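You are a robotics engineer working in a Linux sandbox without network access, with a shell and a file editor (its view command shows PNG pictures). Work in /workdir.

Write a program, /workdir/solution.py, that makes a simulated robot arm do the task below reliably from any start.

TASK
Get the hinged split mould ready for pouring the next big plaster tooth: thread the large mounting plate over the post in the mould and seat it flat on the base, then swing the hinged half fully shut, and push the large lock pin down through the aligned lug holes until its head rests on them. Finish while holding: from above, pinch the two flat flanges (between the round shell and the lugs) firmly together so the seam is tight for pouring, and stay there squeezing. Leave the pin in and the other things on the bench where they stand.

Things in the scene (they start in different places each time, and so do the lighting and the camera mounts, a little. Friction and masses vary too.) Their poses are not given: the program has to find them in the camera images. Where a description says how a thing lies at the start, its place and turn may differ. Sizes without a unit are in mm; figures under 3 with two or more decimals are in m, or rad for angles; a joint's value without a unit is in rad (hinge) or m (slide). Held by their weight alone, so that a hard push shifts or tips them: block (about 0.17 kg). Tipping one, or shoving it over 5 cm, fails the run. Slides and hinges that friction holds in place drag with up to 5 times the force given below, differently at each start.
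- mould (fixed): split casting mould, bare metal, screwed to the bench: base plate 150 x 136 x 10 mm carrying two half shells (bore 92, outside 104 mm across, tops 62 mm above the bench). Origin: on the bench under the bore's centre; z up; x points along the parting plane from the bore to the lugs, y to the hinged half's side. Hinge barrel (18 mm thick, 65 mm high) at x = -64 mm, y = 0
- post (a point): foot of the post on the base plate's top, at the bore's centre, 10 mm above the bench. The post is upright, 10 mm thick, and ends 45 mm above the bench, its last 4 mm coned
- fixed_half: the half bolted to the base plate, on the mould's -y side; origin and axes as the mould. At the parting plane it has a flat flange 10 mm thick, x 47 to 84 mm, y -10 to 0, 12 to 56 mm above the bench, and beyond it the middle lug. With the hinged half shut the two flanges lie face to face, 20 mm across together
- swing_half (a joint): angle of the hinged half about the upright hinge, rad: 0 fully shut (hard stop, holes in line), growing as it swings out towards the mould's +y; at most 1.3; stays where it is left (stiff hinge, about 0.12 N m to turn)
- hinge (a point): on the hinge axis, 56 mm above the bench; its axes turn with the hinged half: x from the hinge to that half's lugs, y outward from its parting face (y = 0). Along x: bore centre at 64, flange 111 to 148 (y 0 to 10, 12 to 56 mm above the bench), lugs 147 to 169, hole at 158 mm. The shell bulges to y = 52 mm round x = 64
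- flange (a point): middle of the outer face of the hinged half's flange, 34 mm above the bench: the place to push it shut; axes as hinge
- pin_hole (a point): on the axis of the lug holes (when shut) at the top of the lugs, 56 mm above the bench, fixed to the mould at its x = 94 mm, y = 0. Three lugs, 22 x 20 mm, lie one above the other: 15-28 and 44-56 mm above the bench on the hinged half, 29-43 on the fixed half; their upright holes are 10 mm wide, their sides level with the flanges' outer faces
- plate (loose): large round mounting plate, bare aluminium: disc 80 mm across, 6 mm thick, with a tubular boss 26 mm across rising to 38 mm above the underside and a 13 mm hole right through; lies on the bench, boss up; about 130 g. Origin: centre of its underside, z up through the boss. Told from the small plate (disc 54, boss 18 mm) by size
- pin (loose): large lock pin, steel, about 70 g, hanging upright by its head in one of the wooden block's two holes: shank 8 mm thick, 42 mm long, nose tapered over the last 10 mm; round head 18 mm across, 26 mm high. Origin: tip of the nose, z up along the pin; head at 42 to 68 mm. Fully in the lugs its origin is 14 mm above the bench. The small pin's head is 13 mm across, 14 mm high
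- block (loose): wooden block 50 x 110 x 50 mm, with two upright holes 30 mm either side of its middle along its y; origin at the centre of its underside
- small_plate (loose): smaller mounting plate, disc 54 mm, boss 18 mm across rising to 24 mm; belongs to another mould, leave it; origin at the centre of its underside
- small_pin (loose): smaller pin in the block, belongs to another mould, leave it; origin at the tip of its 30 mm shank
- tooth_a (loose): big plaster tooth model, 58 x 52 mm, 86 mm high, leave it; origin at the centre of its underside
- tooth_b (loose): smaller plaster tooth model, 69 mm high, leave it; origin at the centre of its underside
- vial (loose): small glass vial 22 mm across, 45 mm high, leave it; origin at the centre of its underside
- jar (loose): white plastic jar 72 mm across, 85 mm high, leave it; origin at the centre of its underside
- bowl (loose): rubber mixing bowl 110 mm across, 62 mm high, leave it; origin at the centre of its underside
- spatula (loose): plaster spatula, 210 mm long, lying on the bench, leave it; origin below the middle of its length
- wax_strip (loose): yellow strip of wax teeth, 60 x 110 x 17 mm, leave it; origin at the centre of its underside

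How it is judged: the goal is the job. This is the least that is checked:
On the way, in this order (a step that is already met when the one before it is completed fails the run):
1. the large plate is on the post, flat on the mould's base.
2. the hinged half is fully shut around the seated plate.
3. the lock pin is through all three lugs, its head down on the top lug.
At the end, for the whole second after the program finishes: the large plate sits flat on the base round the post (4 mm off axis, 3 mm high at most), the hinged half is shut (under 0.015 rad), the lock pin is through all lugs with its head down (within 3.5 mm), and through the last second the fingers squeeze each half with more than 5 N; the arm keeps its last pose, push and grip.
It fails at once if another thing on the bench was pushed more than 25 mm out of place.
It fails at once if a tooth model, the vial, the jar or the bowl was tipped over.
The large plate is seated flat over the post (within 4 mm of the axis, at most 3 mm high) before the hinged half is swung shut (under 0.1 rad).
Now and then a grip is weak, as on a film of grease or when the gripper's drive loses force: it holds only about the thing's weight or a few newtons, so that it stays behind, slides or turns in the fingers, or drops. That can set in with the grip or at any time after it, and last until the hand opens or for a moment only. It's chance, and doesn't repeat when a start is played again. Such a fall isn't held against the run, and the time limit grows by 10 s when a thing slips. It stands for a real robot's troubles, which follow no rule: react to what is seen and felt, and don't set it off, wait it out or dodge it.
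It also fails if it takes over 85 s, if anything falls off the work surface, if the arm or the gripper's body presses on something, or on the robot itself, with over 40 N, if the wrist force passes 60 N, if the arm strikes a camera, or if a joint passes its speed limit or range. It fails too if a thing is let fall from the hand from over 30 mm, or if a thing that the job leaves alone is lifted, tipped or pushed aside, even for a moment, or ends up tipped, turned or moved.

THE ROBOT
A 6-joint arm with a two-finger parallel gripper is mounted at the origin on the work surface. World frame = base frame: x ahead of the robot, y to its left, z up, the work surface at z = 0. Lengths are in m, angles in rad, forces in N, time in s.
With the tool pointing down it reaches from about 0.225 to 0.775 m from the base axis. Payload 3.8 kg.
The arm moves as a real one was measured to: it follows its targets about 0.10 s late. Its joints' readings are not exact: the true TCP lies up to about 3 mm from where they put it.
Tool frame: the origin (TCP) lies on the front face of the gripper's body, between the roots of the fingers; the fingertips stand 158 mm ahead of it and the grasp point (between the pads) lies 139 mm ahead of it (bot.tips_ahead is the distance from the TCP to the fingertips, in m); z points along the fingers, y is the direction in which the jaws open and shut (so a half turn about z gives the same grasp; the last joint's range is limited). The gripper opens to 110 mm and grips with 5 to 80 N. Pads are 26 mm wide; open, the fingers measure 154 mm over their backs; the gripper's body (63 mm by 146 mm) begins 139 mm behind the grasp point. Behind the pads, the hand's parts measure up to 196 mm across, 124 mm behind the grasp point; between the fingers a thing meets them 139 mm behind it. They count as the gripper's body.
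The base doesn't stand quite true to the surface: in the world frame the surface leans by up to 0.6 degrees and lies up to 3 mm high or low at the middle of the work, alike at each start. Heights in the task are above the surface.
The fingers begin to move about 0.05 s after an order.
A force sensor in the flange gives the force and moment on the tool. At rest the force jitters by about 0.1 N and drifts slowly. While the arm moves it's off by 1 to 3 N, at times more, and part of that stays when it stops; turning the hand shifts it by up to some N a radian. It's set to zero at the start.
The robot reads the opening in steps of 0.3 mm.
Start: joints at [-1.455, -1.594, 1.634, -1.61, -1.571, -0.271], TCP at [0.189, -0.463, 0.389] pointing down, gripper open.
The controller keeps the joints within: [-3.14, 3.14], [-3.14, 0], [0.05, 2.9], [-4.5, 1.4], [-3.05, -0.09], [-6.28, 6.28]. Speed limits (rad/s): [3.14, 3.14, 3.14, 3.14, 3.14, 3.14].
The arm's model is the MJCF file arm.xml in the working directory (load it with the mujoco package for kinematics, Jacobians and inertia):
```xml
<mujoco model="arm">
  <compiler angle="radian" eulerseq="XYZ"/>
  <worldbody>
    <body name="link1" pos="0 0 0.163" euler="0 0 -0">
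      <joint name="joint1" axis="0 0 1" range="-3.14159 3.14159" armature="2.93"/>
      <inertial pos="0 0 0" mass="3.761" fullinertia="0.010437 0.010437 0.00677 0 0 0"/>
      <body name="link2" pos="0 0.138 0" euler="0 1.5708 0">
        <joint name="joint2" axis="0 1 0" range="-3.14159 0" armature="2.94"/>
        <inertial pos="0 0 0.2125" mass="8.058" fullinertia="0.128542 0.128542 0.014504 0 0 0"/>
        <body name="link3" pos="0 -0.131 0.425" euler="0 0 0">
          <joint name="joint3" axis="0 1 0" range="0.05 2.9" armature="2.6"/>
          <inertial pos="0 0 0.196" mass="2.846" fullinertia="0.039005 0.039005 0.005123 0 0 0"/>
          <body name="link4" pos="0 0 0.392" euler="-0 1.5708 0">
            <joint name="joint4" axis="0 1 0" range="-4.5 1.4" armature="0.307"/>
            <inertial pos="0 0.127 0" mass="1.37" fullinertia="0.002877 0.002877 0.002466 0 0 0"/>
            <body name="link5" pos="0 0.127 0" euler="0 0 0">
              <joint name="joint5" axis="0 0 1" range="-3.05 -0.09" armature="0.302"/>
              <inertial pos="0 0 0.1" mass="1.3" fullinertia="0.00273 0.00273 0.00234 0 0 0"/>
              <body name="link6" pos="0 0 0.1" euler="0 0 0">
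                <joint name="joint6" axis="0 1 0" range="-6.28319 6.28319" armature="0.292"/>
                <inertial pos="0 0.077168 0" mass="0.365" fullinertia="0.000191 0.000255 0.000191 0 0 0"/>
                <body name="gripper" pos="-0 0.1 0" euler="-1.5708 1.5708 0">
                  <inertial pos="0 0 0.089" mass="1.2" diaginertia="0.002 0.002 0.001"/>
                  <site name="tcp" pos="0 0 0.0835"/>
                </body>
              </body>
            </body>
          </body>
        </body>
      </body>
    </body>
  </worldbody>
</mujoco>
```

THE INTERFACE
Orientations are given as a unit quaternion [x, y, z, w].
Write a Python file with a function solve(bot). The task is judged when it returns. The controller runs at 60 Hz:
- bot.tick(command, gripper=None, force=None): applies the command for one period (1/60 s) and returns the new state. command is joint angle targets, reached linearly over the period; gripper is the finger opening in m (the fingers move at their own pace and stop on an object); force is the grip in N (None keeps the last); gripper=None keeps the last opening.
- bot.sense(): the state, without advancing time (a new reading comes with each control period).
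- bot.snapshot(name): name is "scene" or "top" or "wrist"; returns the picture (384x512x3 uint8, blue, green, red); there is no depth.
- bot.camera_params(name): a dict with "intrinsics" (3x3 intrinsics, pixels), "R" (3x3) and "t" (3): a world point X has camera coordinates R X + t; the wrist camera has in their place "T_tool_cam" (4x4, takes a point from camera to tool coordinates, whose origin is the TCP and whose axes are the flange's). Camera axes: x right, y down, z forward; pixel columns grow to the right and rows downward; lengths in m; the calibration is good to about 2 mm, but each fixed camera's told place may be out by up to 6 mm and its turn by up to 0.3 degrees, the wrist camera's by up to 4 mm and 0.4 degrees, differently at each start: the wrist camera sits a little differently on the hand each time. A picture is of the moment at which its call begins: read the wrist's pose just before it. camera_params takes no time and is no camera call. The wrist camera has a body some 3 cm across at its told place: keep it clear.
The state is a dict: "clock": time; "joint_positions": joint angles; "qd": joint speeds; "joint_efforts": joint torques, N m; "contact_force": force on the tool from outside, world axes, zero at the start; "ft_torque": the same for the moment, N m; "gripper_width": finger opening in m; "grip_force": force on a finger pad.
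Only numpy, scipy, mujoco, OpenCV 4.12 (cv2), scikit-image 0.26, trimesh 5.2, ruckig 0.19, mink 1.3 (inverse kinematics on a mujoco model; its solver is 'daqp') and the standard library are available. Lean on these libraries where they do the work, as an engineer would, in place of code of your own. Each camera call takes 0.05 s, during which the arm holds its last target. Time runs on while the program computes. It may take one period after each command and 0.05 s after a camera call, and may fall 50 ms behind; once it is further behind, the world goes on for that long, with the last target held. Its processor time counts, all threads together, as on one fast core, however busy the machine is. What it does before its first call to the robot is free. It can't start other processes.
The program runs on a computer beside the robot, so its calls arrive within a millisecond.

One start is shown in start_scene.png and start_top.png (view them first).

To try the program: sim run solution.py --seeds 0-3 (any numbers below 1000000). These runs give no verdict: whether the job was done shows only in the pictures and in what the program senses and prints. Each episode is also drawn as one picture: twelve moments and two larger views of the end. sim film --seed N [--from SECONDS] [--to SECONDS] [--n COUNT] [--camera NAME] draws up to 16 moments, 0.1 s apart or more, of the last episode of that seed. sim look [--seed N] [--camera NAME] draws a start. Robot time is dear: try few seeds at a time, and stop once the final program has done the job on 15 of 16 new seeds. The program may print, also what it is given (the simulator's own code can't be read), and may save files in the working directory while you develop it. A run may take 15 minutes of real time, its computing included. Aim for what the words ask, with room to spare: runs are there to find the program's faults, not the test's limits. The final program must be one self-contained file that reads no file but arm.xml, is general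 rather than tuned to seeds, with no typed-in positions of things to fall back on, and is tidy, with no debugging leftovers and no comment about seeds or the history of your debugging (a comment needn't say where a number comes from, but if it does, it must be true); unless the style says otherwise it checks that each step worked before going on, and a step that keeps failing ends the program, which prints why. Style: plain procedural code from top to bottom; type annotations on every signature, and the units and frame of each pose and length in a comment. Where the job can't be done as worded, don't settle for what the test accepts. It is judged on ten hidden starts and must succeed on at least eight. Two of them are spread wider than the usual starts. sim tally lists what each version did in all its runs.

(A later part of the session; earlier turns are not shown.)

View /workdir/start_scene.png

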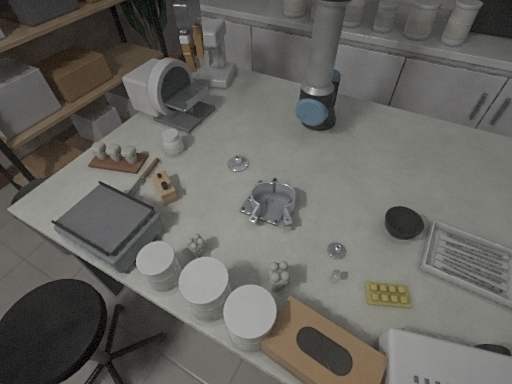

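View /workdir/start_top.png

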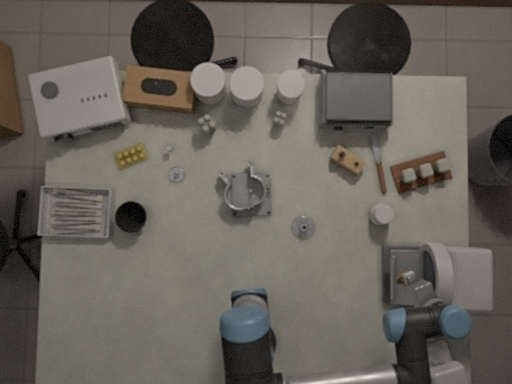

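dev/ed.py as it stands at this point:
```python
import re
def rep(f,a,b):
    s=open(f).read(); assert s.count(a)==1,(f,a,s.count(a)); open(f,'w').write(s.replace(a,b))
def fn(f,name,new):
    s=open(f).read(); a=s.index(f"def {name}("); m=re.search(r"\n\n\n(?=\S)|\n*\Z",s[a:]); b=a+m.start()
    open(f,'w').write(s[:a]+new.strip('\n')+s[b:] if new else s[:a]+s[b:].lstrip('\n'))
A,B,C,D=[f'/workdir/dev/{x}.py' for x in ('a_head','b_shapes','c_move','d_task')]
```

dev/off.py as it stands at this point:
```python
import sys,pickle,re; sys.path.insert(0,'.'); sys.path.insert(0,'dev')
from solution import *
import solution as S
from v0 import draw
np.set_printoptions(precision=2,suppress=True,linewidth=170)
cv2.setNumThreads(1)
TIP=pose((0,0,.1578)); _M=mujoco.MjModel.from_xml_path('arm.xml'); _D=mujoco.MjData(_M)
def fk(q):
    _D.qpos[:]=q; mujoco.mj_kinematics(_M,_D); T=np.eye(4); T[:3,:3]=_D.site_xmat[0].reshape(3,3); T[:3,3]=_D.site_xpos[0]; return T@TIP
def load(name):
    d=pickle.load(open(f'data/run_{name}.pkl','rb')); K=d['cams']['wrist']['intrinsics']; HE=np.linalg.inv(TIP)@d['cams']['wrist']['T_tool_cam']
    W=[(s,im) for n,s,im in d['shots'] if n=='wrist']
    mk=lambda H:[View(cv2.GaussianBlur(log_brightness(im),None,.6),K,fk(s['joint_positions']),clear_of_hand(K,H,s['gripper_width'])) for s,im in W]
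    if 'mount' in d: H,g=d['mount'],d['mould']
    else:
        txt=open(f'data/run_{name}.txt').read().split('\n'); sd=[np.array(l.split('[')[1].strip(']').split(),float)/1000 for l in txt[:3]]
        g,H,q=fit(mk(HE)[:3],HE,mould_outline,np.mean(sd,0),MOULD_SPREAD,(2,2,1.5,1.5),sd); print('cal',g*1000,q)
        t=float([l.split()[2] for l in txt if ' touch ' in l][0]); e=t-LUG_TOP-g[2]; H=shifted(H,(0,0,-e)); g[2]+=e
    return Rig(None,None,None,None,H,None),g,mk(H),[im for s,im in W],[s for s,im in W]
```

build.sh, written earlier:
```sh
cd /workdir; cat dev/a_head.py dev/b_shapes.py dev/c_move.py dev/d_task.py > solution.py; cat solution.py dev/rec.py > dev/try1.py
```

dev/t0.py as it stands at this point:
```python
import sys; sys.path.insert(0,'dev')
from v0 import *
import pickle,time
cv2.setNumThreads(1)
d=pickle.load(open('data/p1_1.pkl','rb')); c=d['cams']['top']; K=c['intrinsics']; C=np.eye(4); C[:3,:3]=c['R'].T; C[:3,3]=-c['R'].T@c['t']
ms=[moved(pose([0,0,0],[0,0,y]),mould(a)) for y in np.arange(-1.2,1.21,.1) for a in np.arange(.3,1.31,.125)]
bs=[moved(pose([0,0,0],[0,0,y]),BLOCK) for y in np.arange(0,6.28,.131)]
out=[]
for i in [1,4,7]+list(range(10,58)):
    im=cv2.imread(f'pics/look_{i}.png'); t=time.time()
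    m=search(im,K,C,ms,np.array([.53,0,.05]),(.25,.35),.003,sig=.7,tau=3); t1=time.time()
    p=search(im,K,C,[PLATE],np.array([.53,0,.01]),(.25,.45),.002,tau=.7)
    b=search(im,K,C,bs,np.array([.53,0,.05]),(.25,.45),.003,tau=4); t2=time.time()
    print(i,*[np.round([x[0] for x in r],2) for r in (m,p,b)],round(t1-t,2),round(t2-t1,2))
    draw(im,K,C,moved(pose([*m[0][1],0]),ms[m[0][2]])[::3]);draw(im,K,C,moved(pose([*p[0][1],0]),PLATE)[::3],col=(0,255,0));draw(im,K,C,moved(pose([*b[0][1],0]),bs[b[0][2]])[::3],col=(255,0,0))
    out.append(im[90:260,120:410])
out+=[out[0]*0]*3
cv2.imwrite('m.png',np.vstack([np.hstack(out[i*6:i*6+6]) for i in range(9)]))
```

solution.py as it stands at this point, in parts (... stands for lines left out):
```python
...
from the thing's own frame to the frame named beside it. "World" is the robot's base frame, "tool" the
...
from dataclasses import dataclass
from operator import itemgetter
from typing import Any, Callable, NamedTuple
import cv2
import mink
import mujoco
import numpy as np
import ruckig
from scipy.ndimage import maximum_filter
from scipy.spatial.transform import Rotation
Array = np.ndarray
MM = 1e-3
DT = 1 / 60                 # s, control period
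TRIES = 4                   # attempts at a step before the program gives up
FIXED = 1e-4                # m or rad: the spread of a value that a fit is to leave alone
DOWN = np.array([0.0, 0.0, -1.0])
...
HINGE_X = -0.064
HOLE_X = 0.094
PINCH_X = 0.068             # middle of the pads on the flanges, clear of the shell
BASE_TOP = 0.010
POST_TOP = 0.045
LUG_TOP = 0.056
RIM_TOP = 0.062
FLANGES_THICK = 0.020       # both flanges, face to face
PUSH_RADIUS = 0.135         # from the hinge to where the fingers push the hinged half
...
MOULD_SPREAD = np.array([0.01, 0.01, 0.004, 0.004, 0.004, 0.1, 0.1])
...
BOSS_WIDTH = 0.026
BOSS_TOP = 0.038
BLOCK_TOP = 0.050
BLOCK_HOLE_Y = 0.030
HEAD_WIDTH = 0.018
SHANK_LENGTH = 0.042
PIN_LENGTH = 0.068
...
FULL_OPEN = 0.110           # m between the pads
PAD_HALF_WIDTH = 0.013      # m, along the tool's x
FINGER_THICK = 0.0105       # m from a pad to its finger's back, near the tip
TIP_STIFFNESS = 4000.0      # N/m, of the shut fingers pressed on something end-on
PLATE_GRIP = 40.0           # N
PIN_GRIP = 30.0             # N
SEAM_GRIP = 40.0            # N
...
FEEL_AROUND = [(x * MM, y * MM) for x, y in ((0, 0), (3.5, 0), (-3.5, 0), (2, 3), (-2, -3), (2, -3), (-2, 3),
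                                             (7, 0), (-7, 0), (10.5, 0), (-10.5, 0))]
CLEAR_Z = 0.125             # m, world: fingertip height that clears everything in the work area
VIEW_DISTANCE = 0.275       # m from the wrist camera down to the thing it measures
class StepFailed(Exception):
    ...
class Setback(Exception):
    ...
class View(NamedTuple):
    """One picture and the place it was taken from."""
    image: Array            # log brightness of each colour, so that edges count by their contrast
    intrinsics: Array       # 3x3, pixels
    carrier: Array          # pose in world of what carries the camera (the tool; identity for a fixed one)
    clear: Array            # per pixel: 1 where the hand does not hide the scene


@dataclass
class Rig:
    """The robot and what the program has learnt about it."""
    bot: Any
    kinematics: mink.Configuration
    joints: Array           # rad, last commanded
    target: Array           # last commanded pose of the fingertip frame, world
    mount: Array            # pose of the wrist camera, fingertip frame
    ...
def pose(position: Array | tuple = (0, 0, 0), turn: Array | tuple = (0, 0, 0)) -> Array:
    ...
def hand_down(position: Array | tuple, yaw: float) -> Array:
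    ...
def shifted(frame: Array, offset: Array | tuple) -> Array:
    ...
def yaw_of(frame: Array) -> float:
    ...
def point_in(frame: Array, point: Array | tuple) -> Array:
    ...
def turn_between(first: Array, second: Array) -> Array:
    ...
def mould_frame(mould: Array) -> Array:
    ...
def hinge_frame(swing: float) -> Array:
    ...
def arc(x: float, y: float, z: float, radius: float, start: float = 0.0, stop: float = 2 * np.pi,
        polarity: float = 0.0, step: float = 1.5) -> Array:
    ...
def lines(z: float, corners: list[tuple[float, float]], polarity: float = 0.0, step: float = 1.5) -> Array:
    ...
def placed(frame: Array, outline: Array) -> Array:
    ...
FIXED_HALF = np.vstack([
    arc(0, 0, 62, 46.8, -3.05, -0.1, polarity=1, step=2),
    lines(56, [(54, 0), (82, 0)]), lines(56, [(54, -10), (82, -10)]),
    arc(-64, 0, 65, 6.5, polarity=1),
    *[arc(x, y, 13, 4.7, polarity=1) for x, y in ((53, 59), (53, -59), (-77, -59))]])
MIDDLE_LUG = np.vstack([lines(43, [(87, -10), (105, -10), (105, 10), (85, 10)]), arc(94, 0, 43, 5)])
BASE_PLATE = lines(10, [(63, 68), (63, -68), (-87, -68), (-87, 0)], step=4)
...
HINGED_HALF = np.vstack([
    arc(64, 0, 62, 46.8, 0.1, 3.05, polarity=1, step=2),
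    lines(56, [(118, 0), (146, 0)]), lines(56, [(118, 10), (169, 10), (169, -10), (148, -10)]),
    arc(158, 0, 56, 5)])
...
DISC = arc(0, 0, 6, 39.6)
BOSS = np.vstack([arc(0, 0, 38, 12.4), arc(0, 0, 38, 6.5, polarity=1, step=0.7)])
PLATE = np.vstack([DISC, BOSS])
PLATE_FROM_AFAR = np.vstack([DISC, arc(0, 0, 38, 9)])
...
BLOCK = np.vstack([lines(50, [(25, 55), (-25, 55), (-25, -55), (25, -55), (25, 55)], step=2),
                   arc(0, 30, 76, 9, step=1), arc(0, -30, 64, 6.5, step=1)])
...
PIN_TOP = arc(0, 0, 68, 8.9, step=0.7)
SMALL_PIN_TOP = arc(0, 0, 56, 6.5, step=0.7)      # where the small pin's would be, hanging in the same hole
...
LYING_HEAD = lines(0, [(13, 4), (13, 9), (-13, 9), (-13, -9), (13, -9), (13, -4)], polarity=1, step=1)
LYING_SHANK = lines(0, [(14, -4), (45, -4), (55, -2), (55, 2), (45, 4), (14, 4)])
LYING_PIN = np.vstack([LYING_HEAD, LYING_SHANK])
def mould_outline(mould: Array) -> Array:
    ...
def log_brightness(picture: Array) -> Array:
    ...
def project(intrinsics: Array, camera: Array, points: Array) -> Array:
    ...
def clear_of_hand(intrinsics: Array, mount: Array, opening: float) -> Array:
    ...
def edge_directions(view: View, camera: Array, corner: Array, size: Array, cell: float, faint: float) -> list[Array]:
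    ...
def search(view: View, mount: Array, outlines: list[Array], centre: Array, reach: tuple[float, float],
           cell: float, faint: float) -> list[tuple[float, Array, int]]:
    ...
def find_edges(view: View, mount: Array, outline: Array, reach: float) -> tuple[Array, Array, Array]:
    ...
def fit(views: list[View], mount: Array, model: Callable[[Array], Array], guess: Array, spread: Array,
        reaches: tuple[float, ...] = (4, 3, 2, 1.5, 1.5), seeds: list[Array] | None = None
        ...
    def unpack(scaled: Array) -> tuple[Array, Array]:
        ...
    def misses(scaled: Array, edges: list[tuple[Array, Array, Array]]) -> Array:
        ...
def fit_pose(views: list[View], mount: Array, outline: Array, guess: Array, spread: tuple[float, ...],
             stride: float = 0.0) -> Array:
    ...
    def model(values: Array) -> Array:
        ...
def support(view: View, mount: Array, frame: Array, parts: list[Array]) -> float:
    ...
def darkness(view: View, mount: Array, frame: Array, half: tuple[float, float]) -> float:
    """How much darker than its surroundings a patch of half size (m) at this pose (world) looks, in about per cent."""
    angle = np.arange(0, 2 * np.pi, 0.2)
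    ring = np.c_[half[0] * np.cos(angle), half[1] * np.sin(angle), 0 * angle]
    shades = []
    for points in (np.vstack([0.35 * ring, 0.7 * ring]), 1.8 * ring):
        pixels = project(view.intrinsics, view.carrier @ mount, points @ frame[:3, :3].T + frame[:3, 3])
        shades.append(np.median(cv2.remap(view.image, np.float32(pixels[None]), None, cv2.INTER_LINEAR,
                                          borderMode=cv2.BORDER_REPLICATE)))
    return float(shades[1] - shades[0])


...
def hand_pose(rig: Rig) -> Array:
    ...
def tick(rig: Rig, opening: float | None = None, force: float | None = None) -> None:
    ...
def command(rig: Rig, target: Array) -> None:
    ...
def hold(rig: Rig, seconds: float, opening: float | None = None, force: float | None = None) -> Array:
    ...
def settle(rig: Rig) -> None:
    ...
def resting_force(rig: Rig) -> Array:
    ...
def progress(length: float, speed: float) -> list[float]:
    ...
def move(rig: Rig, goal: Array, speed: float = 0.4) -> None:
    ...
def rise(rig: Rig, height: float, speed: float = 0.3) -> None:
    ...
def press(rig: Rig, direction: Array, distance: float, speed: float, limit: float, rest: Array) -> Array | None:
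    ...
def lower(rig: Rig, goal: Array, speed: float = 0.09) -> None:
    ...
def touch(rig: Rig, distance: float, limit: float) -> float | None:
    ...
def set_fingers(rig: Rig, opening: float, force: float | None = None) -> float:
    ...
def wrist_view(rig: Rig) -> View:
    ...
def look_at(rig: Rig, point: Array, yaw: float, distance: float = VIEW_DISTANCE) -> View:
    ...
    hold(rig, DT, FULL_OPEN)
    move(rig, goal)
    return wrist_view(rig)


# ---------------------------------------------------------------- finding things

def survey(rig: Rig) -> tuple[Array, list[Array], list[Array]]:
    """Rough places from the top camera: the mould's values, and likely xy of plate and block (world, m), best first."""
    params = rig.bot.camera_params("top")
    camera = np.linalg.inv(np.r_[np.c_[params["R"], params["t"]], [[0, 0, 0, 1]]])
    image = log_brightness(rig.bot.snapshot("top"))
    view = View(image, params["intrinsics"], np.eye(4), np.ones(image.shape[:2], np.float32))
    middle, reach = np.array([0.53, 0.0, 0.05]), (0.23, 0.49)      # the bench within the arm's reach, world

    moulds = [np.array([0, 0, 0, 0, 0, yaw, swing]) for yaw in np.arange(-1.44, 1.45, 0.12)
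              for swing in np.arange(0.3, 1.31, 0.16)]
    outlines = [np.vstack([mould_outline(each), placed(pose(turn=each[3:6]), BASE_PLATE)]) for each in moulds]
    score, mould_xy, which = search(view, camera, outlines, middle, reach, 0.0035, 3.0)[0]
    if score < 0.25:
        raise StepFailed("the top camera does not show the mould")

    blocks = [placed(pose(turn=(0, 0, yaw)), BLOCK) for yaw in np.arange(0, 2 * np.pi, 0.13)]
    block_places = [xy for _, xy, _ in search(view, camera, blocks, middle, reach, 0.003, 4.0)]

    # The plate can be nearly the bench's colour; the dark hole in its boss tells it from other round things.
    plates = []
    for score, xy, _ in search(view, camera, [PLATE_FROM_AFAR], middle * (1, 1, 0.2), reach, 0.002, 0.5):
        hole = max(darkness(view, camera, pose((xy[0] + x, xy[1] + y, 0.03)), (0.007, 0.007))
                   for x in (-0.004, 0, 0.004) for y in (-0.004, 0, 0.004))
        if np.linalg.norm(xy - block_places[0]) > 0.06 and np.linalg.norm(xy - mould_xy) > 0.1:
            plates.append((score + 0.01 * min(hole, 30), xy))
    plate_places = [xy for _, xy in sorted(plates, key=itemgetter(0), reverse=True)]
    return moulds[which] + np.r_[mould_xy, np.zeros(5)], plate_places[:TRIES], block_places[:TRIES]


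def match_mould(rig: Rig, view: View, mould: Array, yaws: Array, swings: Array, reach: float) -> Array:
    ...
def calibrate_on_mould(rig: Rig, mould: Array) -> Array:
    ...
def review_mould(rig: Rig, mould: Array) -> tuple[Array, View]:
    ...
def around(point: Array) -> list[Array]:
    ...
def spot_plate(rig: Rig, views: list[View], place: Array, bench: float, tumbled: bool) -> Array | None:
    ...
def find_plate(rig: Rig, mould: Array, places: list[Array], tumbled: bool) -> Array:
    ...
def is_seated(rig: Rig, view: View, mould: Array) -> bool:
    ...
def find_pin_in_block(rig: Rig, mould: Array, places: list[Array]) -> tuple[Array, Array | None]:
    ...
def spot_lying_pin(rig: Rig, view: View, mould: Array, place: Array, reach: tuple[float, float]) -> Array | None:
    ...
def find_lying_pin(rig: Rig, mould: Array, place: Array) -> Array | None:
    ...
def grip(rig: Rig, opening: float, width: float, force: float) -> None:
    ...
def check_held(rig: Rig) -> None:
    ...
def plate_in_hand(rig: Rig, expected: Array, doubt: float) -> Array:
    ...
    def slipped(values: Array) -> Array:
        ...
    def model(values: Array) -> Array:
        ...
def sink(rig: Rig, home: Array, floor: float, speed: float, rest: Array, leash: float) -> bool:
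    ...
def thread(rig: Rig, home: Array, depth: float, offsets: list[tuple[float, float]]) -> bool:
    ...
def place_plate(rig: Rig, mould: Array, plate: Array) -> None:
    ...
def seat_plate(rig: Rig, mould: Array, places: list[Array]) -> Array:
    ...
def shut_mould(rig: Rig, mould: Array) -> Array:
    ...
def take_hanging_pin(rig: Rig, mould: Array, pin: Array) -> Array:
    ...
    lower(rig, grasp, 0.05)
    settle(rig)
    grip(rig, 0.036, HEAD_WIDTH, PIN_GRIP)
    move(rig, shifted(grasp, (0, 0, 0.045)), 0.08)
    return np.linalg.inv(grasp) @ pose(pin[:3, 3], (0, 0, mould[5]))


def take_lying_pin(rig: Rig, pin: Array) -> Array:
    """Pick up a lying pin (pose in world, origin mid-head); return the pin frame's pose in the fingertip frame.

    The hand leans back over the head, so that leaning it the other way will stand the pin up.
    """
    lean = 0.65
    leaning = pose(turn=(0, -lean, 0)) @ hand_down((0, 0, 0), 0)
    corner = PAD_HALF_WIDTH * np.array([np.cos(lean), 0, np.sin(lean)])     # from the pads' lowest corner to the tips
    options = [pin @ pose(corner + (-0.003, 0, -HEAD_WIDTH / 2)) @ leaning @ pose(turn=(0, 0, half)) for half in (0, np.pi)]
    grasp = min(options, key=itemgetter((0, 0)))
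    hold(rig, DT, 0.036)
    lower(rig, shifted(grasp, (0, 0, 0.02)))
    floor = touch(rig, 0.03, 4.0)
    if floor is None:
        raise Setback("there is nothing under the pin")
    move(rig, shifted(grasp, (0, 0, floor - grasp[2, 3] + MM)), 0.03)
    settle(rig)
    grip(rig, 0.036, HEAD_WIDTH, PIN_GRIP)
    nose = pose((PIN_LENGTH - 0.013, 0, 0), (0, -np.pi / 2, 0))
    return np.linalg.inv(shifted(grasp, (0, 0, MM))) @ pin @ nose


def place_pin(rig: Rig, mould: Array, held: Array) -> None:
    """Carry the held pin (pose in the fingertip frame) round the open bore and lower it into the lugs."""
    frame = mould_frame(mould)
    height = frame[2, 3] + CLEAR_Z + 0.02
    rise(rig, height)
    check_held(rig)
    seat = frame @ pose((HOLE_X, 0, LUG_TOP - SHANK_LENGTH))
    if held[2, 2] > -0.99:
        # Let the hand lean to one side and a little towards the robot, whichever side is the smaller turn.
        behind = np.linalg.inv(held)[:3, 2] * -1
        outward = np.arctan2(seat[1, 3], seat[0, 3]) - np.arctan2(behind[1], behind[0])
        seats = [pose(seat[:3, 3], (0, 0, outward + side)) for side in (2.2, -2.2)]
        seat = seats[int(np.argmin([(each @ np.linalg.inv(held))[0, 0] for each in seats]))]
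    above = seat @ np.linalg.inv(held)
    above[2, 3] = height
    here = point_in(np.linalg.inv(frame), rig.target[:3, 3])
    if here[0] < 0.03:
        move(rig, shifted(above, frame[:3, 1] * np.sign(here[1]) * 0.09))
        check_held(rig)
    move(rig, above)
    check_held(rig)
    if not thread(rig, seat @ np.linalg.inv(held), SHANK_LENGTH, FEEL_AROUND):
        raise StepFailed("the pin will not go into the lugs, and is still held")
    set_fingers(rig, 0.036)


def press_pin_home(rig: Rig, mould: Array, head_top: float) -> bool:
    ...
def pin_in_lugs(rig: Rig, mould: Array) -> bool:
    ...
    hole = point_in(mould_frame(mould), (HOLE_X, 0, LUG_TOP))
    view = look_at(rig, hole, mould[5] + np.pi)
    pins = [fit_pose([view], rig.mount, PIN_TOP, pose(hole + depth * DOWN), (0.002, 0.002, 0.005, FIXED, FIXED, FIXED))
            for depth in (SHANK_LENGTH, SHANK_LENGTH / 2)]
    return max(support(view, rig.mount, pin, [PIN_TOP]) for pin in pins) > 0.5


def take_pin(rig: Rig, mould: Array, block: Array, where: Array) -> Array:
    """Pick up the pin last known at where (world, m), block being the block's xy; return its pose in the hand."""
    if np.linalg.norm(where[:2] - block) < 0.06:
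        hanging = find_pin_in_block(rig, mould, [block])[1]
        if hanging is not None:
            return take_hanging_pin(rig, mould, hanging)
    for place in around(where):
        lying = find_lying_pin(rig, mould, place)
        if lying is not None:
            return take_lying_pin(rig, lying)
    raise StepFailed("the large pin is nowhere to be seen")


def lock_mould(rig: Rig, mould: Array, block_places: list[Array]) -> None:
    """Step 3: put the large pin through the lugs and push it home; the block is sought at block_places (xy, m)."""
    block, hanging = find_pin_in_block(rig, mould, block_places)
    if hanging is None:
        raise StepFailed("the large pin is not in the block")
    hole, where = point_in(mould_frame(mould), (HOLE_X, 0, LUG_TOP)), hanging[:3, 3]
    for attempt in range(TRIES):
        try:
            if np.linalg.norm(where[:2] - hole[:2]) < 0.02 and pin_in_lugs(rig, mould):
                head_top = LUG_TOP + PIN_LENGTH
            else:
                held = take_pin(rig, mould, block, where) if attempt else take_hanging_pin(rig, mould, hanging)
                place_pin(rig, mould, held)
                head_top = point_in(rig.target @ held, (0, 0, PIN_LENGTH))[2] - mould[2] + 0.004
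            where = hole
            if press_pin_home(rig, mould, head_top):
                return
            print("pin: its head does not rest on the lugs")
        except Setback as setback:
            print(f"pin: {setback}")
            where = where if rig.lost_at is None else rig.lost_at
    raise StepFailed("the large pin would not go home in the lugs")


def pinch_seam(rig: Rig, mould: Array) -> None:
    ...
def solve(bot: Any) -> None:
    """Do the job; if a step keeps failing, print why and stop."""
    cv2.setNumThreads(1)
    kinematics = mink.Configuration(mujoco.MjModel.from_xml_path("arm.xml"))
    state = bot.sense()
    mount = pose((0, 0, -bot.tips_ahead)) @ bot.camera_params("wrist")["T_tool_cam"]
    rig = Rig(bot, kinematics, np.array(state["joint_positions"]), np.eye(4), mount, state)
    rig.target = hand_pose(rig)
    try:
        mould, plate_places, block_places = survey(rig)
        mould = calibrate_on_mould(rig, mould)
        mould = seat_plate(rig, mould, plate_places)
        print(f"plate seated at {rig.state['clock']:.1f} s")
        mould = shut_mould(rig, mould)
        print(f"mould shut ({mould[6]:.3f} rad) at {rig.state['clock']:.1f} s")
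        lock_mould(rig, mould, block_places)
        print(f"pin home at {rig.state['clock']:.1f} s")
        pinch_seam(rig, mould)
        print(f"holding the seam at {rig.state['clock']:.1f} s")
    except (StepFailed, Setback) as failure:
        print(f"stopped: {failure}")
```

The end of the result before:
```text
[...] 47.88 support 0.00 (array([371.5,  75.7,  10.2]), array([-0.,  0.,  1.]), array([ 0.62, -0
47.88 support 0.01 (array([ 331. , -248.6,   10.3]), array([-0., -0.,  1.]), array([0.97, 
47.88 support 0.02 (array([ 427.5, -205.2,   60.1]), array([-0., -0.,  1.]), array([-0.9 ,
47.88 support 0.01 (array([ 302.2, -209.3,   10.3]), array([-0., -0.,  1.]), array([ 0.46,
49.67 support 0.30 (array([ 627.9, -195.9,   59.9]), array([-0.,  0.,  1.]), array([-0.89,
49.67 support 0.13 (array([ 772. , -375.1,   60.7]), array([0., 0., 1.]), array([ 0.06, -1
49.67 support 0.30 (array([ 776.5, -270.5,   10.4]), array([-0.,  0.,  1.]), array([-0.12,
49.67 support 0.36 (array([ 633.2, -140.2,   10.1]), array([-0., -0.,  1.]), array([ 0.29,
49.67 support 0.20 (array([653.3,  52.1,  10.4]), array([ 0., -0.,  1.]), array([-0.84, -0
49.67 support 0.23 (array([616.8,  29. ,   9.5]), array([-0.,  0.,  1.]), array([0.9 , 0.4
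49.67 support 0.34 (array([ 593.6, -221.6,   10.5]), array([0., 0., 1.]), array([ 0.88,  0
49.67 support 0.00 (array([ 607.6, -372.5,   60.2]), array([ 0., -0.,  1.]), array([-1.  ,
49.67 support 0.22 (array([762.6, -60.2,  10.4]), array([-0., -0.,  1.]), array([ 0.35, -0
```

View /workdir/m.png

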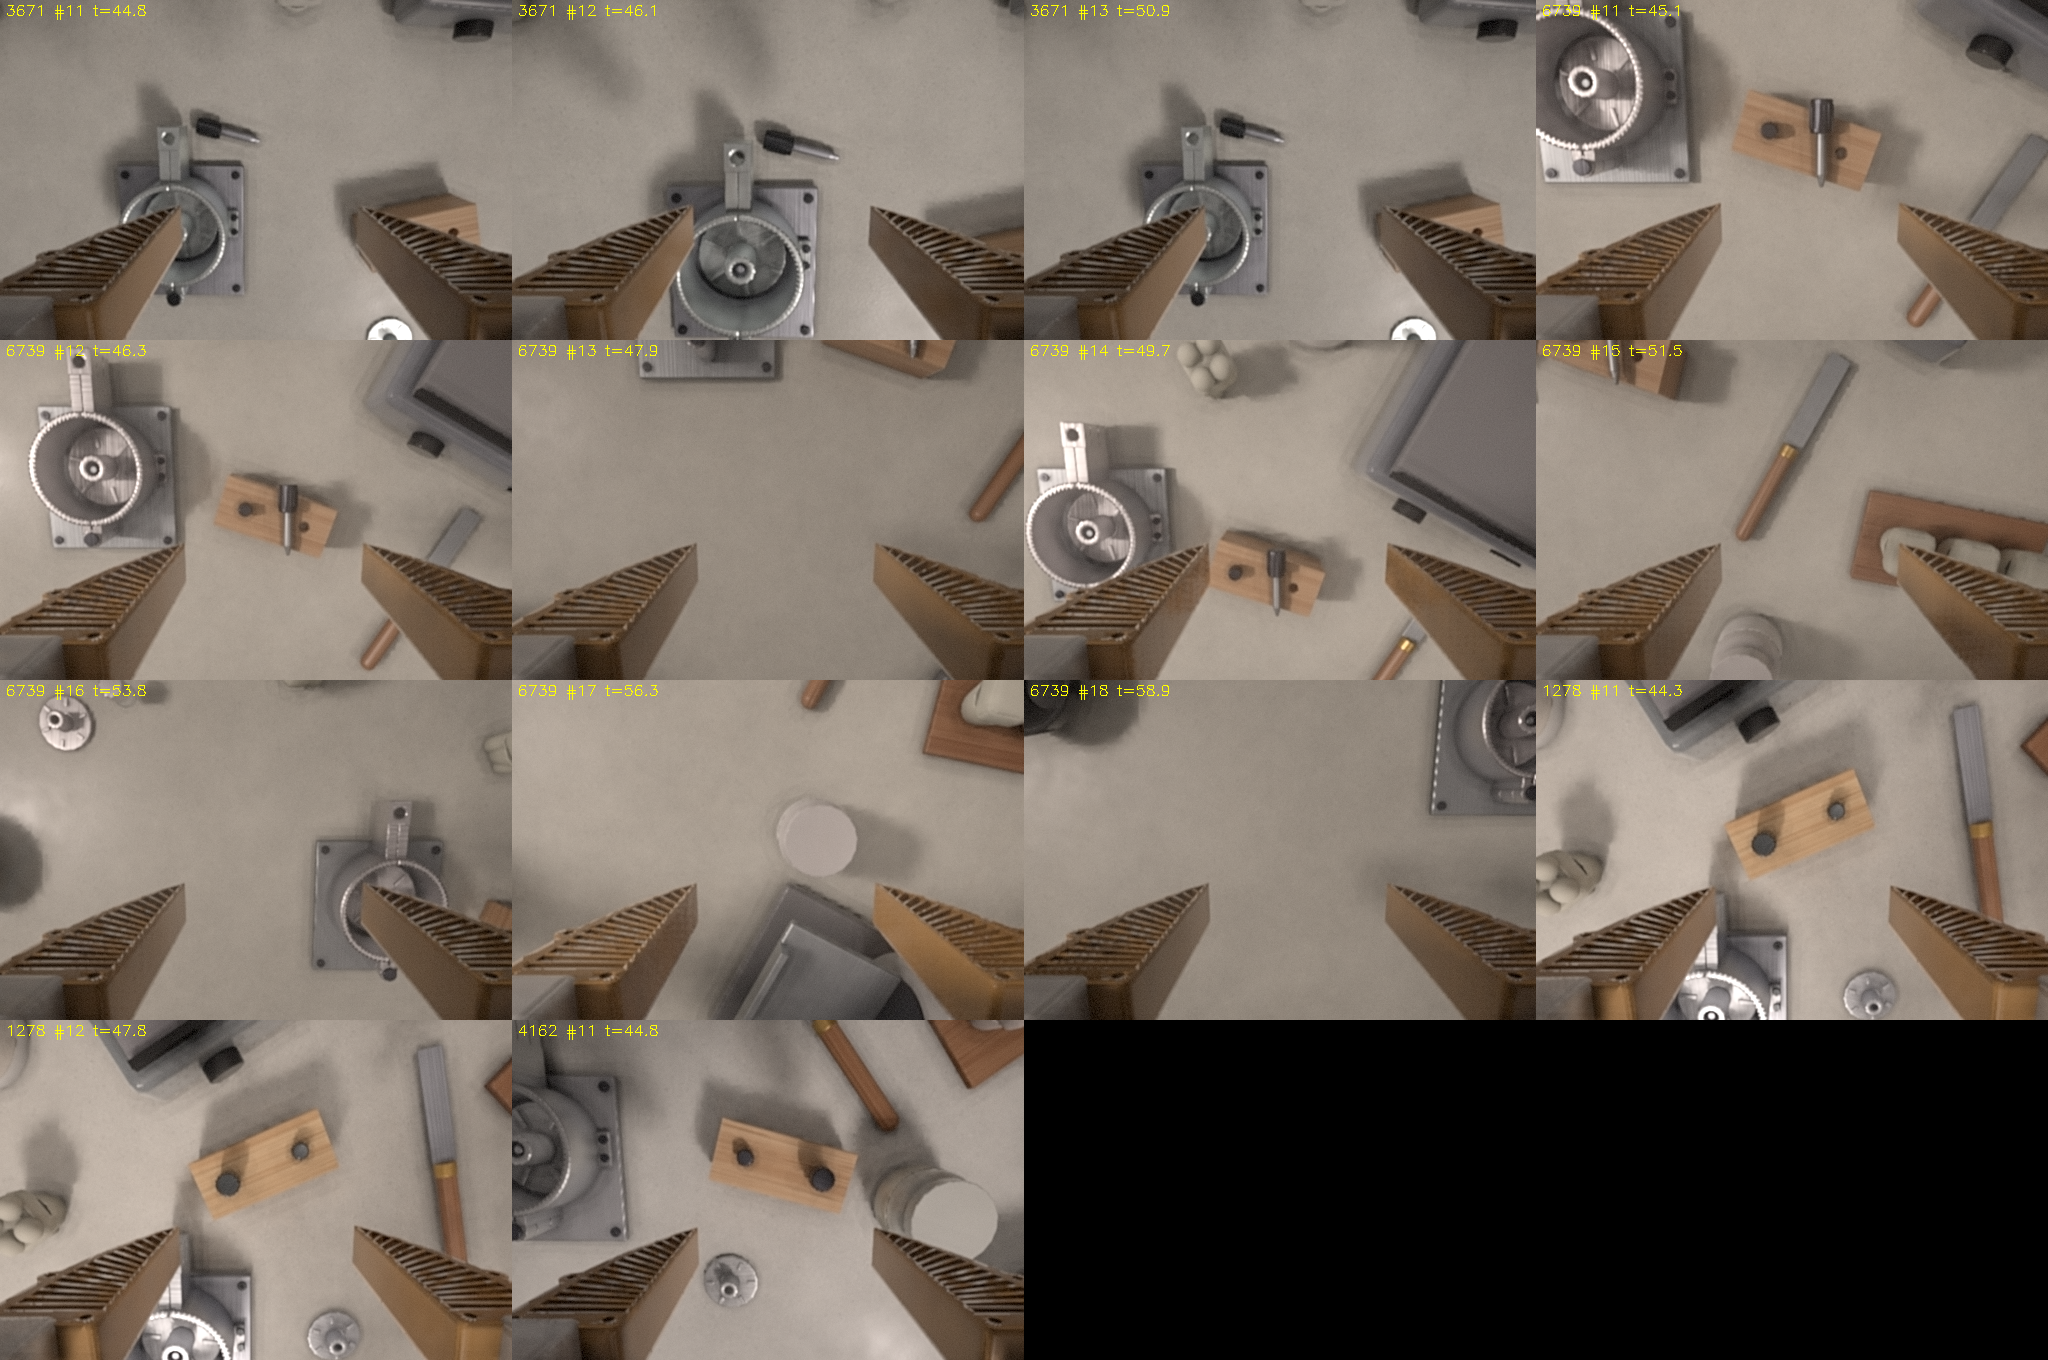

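```bash
cd /workdir; cat > dev/e5.py <<'E'
from ed import *
rep(B,'''        shades.append(np.median(cv2.remap(view.image, np.float32(pixels[None]), None, cv2.INTER_LINEAR,
                                          borderMode=cv2.BORDER_REPLICATE)))''','''        colours = cv2.remap(view.image, np.float32(pixels[None]), None, cv2.INTER_LINEAR, borderMode=cv2.BORDER_REPLICATE)
        shades.append(np.median(colours.max(2)))''')
rep(A,'''@dataclass
class Rig:''','''class Survey(NamedTuple):
    """What the top camera shows at the start; places are world xy, m, the likeliest first."""
    mould: Array            # position (m), rotation vector and swing (rad)
    plate_places: list[Array]
    block_places: list[Array]
    clearing: Array         # middle of the widest empty patch of bench


@dataclass
class Rig:''')
rep(D,'''def survey(rig: Rig) -> tuple[Array, list[Array], list[Array]]:
    """Rough places from the top camera: the mould's values, and likely xy of plate and block (world, m), best first."""''','''def survey_bench(rig: Rig) -> Survey:
    """Find the things roughly in the top camera's picture."""''')
rep(D,'''    return moulds[which] + np.r_[mould_xy, np.zeros(5)], plate_places[:TRIES], block_places[:TRIES]
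''','''
    corner, cell, margin = np.array([0.25, -0.40, 0.0]), 0.004, 30      # a grid over the near part of the bench, world
    busy = np.hypot(*edge_directions(view, camera, corner, np.array([120, 200]), cell, 2.0)) > 0.4
    room = cv2.distanceTransform(np.uint8(~busy), cv2.DIST_L2, 5)[margin:-margin, margin:-margin]
    clearing = corner[:2] + (np.array(np.unravel_index(room.argmax(), room.shape)[::-1]) + margin) * cell
    return Survey(moulds[which] + np.r_[mould_xy, np.zeros(5)], plate_places[:TRIES], block_places[:TRIES], clearing)
''')
fn(D,'take_lying_pin','''
def grip_lying_pin(rig: Rig, grasp: Array) -> None:
    """Grip a lying pin's head at the fingertip pose grasp (world), whose height is only a guess at the floor's."""
    hold(rig, DT, 0.034)
    lower(rig, shifted(grasp, (0, 0, 0.016)))
    floor = touch(rig, 0.02, 4.0)
    if floor is not None:
        move(rig, shifted(grasp, (0, 0, floor - grasp[2, 3] + MM)), 0.03)
    settle(rig)
    grip(rig, 0.034, HEAD_WIDTH, PIN_GRIP)


def take_lying_pin(rig: Rig, mould: Array, pin: Array, clearing: Array) -> Array:
    """Pick up a lying pin (pose in world, origin mid-head); return the pin frame's pose in the fingertip frame.

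    To stand the pin up, the hand must grip it leaning one way and then lean the other way. That takes
    room, so the pin is first laid down in the clearing (world xy, m), pointing as suits the arm.
    """
    upright = hand_down((0.003, 0, -HEAD_WIDTH / 2), 0)         # frame of the lying pin
    if np.linalg.norm(pin[:2, 3] - clearing) > 0.04 or np.cos(yaw_of(pin) - LEAN_HEADING) < 0.9:
        grip_lying_pin(rig, pin @ upright)
        rise(rig, CLEAR_Z)
        check_held(rig)
        move(rig, hand_down(np.r_[(pin[:2, 3] + clearing) / 2, CLEAR_Z], np.pi))    # so as not to wind up the wrist
        pin = pose(np.r_[clearing, mould[2] + HEAD_WIDTH / 2], (0, 0, LEAN_HEADING))
        lower(rig, shifted(pin @ upright, (0, 0, 0.014)))
        touch(rig, 0.022, 4.0)
        check_held(rig)
        set_fingers(rig, 0.034)
        rise(rig, mould[2] + 0.04)

    corner = PAD_HALF_WIDTH * np.array([np.cos(PICK_LEAN), 0, np.sin(PICK_LEAN)])       # pads' lowest corner to the tips
    grasp = pin @ pose(corner + (-0.003, 0, -HEAD_WIDTH / 2), (0, -PICK_LEAN, 0)) @ hand_down((0, 0, 0), 0)
    grip_lying_pin(rig, grasp)
    nose = pose(((SHANK_LENGTH + PIN_LENGTH) / 2, 0, 0), (0, -np.pi / 2, 0))
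    return np.linalg.inv(shifted(grasp, (0, 0, MM))) @ pin @ nose
''')
rep(A,"CLEAR_Z =","PICK_LEAN = 0.65            # rad from upright at which the hand grips a lying pin\nLEAN_HEADING = -2.2         # rad, world: the way the hand leans when it stands that pin up\nCLEAR_Z =")
fn(D,'place_pin','''
def place_pin(rig: Rig, mould: Array, held: Array) -> None:
    """Carry the held pin (pose in the fingertip frame) round the open bore and lower it into the lugs."""
    frame = mould_frame(mould)
    height = frame[2, 3] + CLEAR_Z + 0.02
    rise(rig, height)
    check_held(rig)
    leaning = held[2, 2] > -0.99
    seat = pose(point_in(frame, (HOLE_X, 0, LUG_TOP - SHANK_LENGTH)), (0, 0, LEAN_HEADING if leaning else mould[5]))
    above = seat @ np.linalg.inv(held)
    above[2, 3] = height
    here = point_in(np.linalg.inv(frame), rig.target[:3, 3])
    if here[0] < 0.03:
        move(rig, shifted(above, frame[:3, :3] @ (-0.03, np.sign(here[1]) * 0.1, 0)))
        check_held(rig)
    move(rig, above)
    check_held(rig)
    if not thread(rig, seat @ np.linalg.inv(held), SHANK_LENGTH, FEEL_AROUND):
        raise StepFailed("the pin will not go into the lugs, and is still held")
    set_fingers(rig, 0.036)
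''')
rep(D,"def take_pin(rig: Rig, mould: Array, block: Array, where: Array) -> Array:\n    \"\"\"Pick up the pin last known at where (world, m), block being the block's xy; return its pose in the hand.\"\"\"",
"def retake_pin(rig: Rig, mould: Array, where: Array, block: Array, clearing: Array) -> Array:\n    \"\"\"Pick up the pin lost at where; return its pose in the fingertip frame. The places are in world, m.\"\"\"")
rep(D,"take_lying_pin(rig, lying)","take_lying_pin(rig, mould, lying, clearing)")
rep(D,'''def lock_mould(rig: Rig, mould: Array, block_places: list[Array]) -> None:
    """Step 3: put the large pin through the lugs and push it home; the block is sought at block_places (xy, m)."""
    block, hanging = find_pin_in_block(rig, mould, block_places)''','''def lock_mould(rig: Rig, mould: Array, survey: Survey) -> None:
    """Step 3: put the large pin through the lugs and push it home."""
    block, hanging = find_pin_in_block(rig, mould, survey.block_places)''')
rep(D,"held = take_pin(rig, mould, block, where) if attempt else take_hanging_pin(rig, mould, hanging)","held = (retake_pin(rig, mould, where, block, survey.clearing) if attempt\n                        else take_hanging_pin(rig, mould, hanging))")
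rep(D,'''        mould, plate_places, block_places = survey(rig)
        mould = calibrate_on_mould(rig, mould)
        mould = seat_plate(rig, mould, plate_places)''','''        survey = survey_bench(rig)
        mould = calibrate_on_mould(rig, survey.mould)
        mould = seat_plate(rig, mould, survey.plate_places)''')
rep(D,"lock_mould(rig, mould, block_places)","lock_mould(rig, mould, survey)")
E
(cd dev; python e5.py); sh dev/build.sh
cat > dev/t10.py <<'E'
from off import *
np.set_printoptions(precision=3)
pin=pose((.4,.1,.009),(0,0,LEAN_HEADING))
corner = PAD_HALF_WIDTH * np.array([np.cos(PICK_LEAN), 0, np.sin(PICK_LEAN)])
grasp = pin @ pose(corner + (-0.003, 0, -HEAD_WIDTH / 2), (0, -PICK_LEAN, 0)) @ hand_down((0, 0, 0), 0)
held=np.linalg.inv(shifted(grasp, (0, 0, MM))) @ pin @ pose(((SHANK_LENGTH + PIN_LENGTH) / 2, 0, 0), (0, -np.pi / 2, 0))
print(grasp); print(held); h=pose((.65,0,.014),(0,0,LEAN_HEADING))@np.linalg.inv(held); print(h,turn_between(grasp,h))
d=pickle.load(open('data/p1_1.pkl','rb')); c=d['cams']['top']; K=c['intrinsics']; C=np.eye(4); C[:3,:3]=c['R'].T; C[:3,3]=-c['R'].T@c['t']
class Bot:
    def camera_params(s,n): return c
    def snapshot(s,n): return im
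out=[]
for i in [1,4,7]+list(range(10,58)):
    im=cv2.imread(f'pics/look_{i}.png'); s=survey_bench(Rig(Bot(),None,None,None,None,None))
    draw(im,K,C,placed(pose((*s.plate_places[0],0)),DISC)[::5],col=(0,255,0)); draw(im,K,C,placed(pose((*s.clearing,0)),arc(0,0,0,90))[::5],col=(255,0,0))
    out.append(im[100:280,120:410])
out+=[out[0]*0]*3
cv2.imwrite('m.png',np.vstack([np.hstack(out[i*6:i*6+6]) for i in range(9)]))
for name,idx in (('222356739',range(10,19)),('222353671',range(9,14))):
    rig,g,V,I,_=load(name)
    for i in idx:
        r=spot_lying_pin(rig,V[i],g,(V[i].carrier@[-.045,0,0,1])[:2],(.15,.24)); print(i,None if r is None else (r[:3,3]*1000,yaw_of(r),darkness(V[i],rig.mount,r,(.013,.009))))
E
python dev/t10.py
```

```text
[[-0.468 -0.808 -0.356  0.396]
 [-0.644  0.589 -0.489  0.094]
 [ 0.605  0.    -0.796  0.008]
 [ 0.     0.     0.     1.   ]]
[[ 0.605  0.    -0.796  0.038]
 [ 0.    -1.     0.    -0.   ]
 [-0.796 -0.    -0.605  0.029]
 [ 0.     0.     0.     1.   ]]
[[-0.356 -0.808  0.468  0.65 ]
 [-0.489  0.589  0.644  0.   ]
 [-0.796  0.    -0.605  0.062]
 [ 0.     0.     0.     1.   ]] [-0.    -1.571 -0.   ]
10 None
11 None
12 None
13 None
14 None
15 None
16 None
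17 None
18 None
9 None
10 None
11 (array([639.15 , -42.838,  10.217]), -1.7668817454895416, 76.23089599609375)
12 (array([638.46 , -43.221,   9.625]), -1.7738662500227076, 74.6651611328125)
13 (array([639.212, -42.69 ,  10.019]), -1.7674649985218995, 76.12884521484375)
```

View /workdir/m.png

```bash
cd /workdir; cat > dev/t11.py <<'E'
from off import *
rig,g,V,I,_=load('222356739'); dk=S.darkness; sup=S.support; H=rig.mount
def d2(*a):
    r=dk(*a); print(f'd{r:.0f}',end=' '); return r
def sp(*a):
    r=sup(*a); print(f'{r:.2f}',(a[2][:3,3]*1000).round(),end=' | '); return r
S.darkness=d2; S.support=sp
for i in (11,12,14):
    spot_lying_pin(rig,V[i],g,(V[i].carrier@[-.045,0,0,1])[:2],(.15,.24)); print('\n')
print(I[11][112,270:300]); 
cv2.imwrite('m2.png',cv2.resize(I[11][70:210,190:370],None,fx=5,fy=5,interpolation=cv2.INTER_CUBIC))
E
python dev/t11.py
```

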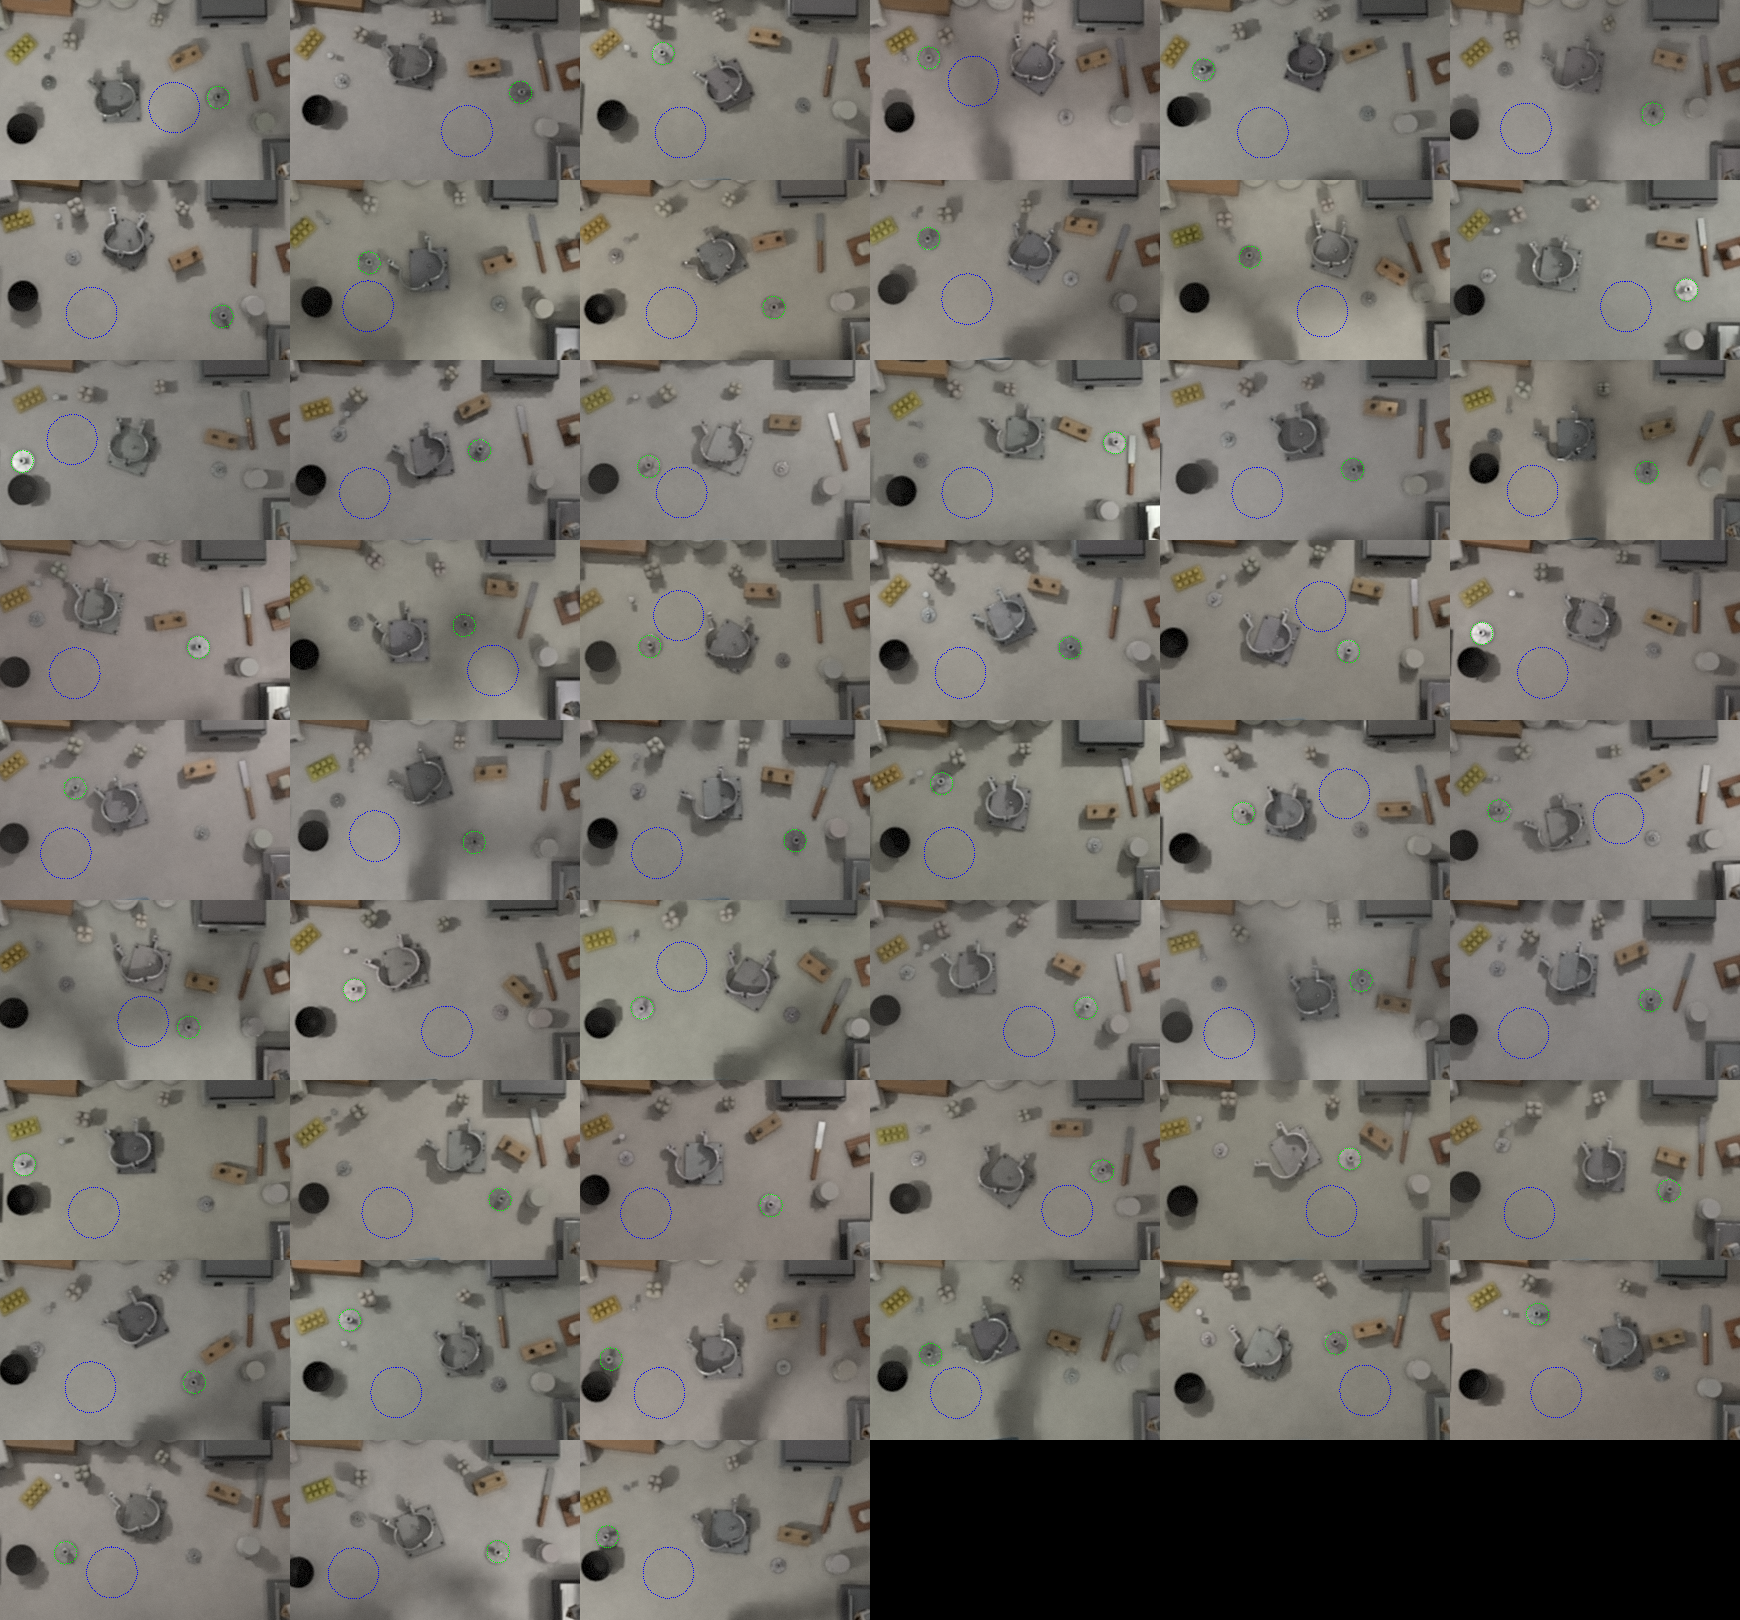

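```text
d46 0.55 [ 645. -192.   10.] | d32 0.23 [503. -23.  10.] | d-15 0.27 [523. -79.  11.] | d21 0.13 [609.  12.  10.] | d36 0.39 [ 605. -221.   10.] | d1 0.15 [564. -51.  10.] | d7 0.28 [585. -96.  10.] | d46 0.14 [ 762. -288.   10.] | d-10 0.35 [ 636. -357.   10.] | d3 0.16 [ 516. -371.   10.] | d-0 0.12 [ 759. -330.   10.] | d-18 0.05 [ 630. -401.   10.] | d7 0.23 [ 467. -102.   11.] | d-2 0.23 [ 682. -372.   10.] | d6 0.00 [ 564. -368.   10.] | d-0 0.00 [ 467. -215.   60.] | 

d45 0.49 [ 641. -189.   59.] | d43 0.52 [ 797. -271.   10.] | d45 0.47 [ 792. -313.    9.] | d43 0.35 [ 797. -355.   10.] | d39 0.34 [502. -31.  10.] | d34 0.43 [ 602. -222.   10.] | d4 0.31 [ 517. -372.   11.] | d-3 0.00 [633.  45.  60.] | d-21 0.24 [556. -95.  10.] | d-5 0.13 [ 656. -376.   10.] | d-2 0.32 [ 631. -145.   10.] | d4 0.29 [610. -48.  10.] | d14 0.27 [648. -50.  10.] | d19 0.15 [683. -36.  60.] | d10 0.07 [563.  14.  61.] | d15 0.20 [ 710. -367.   10.] | 

d25 0.30 [ 628. -196.   60.] | d19 0.14 [ 772. -375.   61.] | d32 0.30 [ 776. -270.   10.] | d23 0.36 [ 633. -140.   10.] | d-15 0.19 [654.  51.  10.] | d-47 0.23 [617.  29.  10.] | d-2 0.00 [ 608. -373.   60.] | d26 0.21 [763. -60.  10.] | d-14 0.05 [677. -41.  10.] | d16 0.26 [ 839. -245.   10.] | d5 0.22 [611. -68.  10.] | d32 0.37 [583. -26.  10.] | d1 0.24 [ 787. -100.   10.] | d1 0.25 [ 838. -139.   10.] | d-4 0.00 [ 860. -174.   10.] | 

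[[ 90 110 137]
 [ 93 111 135]
 [ 90 104 125]
 [ 86  96 113]
 [ 76  83  97]
 [ 80  85  96]
 [ 62  65  74]
 [ 55  57  66]
 [ 72  73  81]
 [104 104 113]
 [139 138 146]
 [147 145 153]
 [145 144 152]
 [111 110 118]
 [ 71  71  79]
 [ 60  62  69]
 [ 62  64  71]
 [ 66  69  76]
 [ 65  68  75]
 [ 57  60  68]
 [ 47  51  58]
 [ 58  61  68]
 [ 72  75  83]
 [ 59  63  70]
 [ 50  55  62]
 [ 43  49  56]
 [ 51  57  65]
 [ 58  65  74]
 [ 76  83  93]
 [ 88  97 107]]
```

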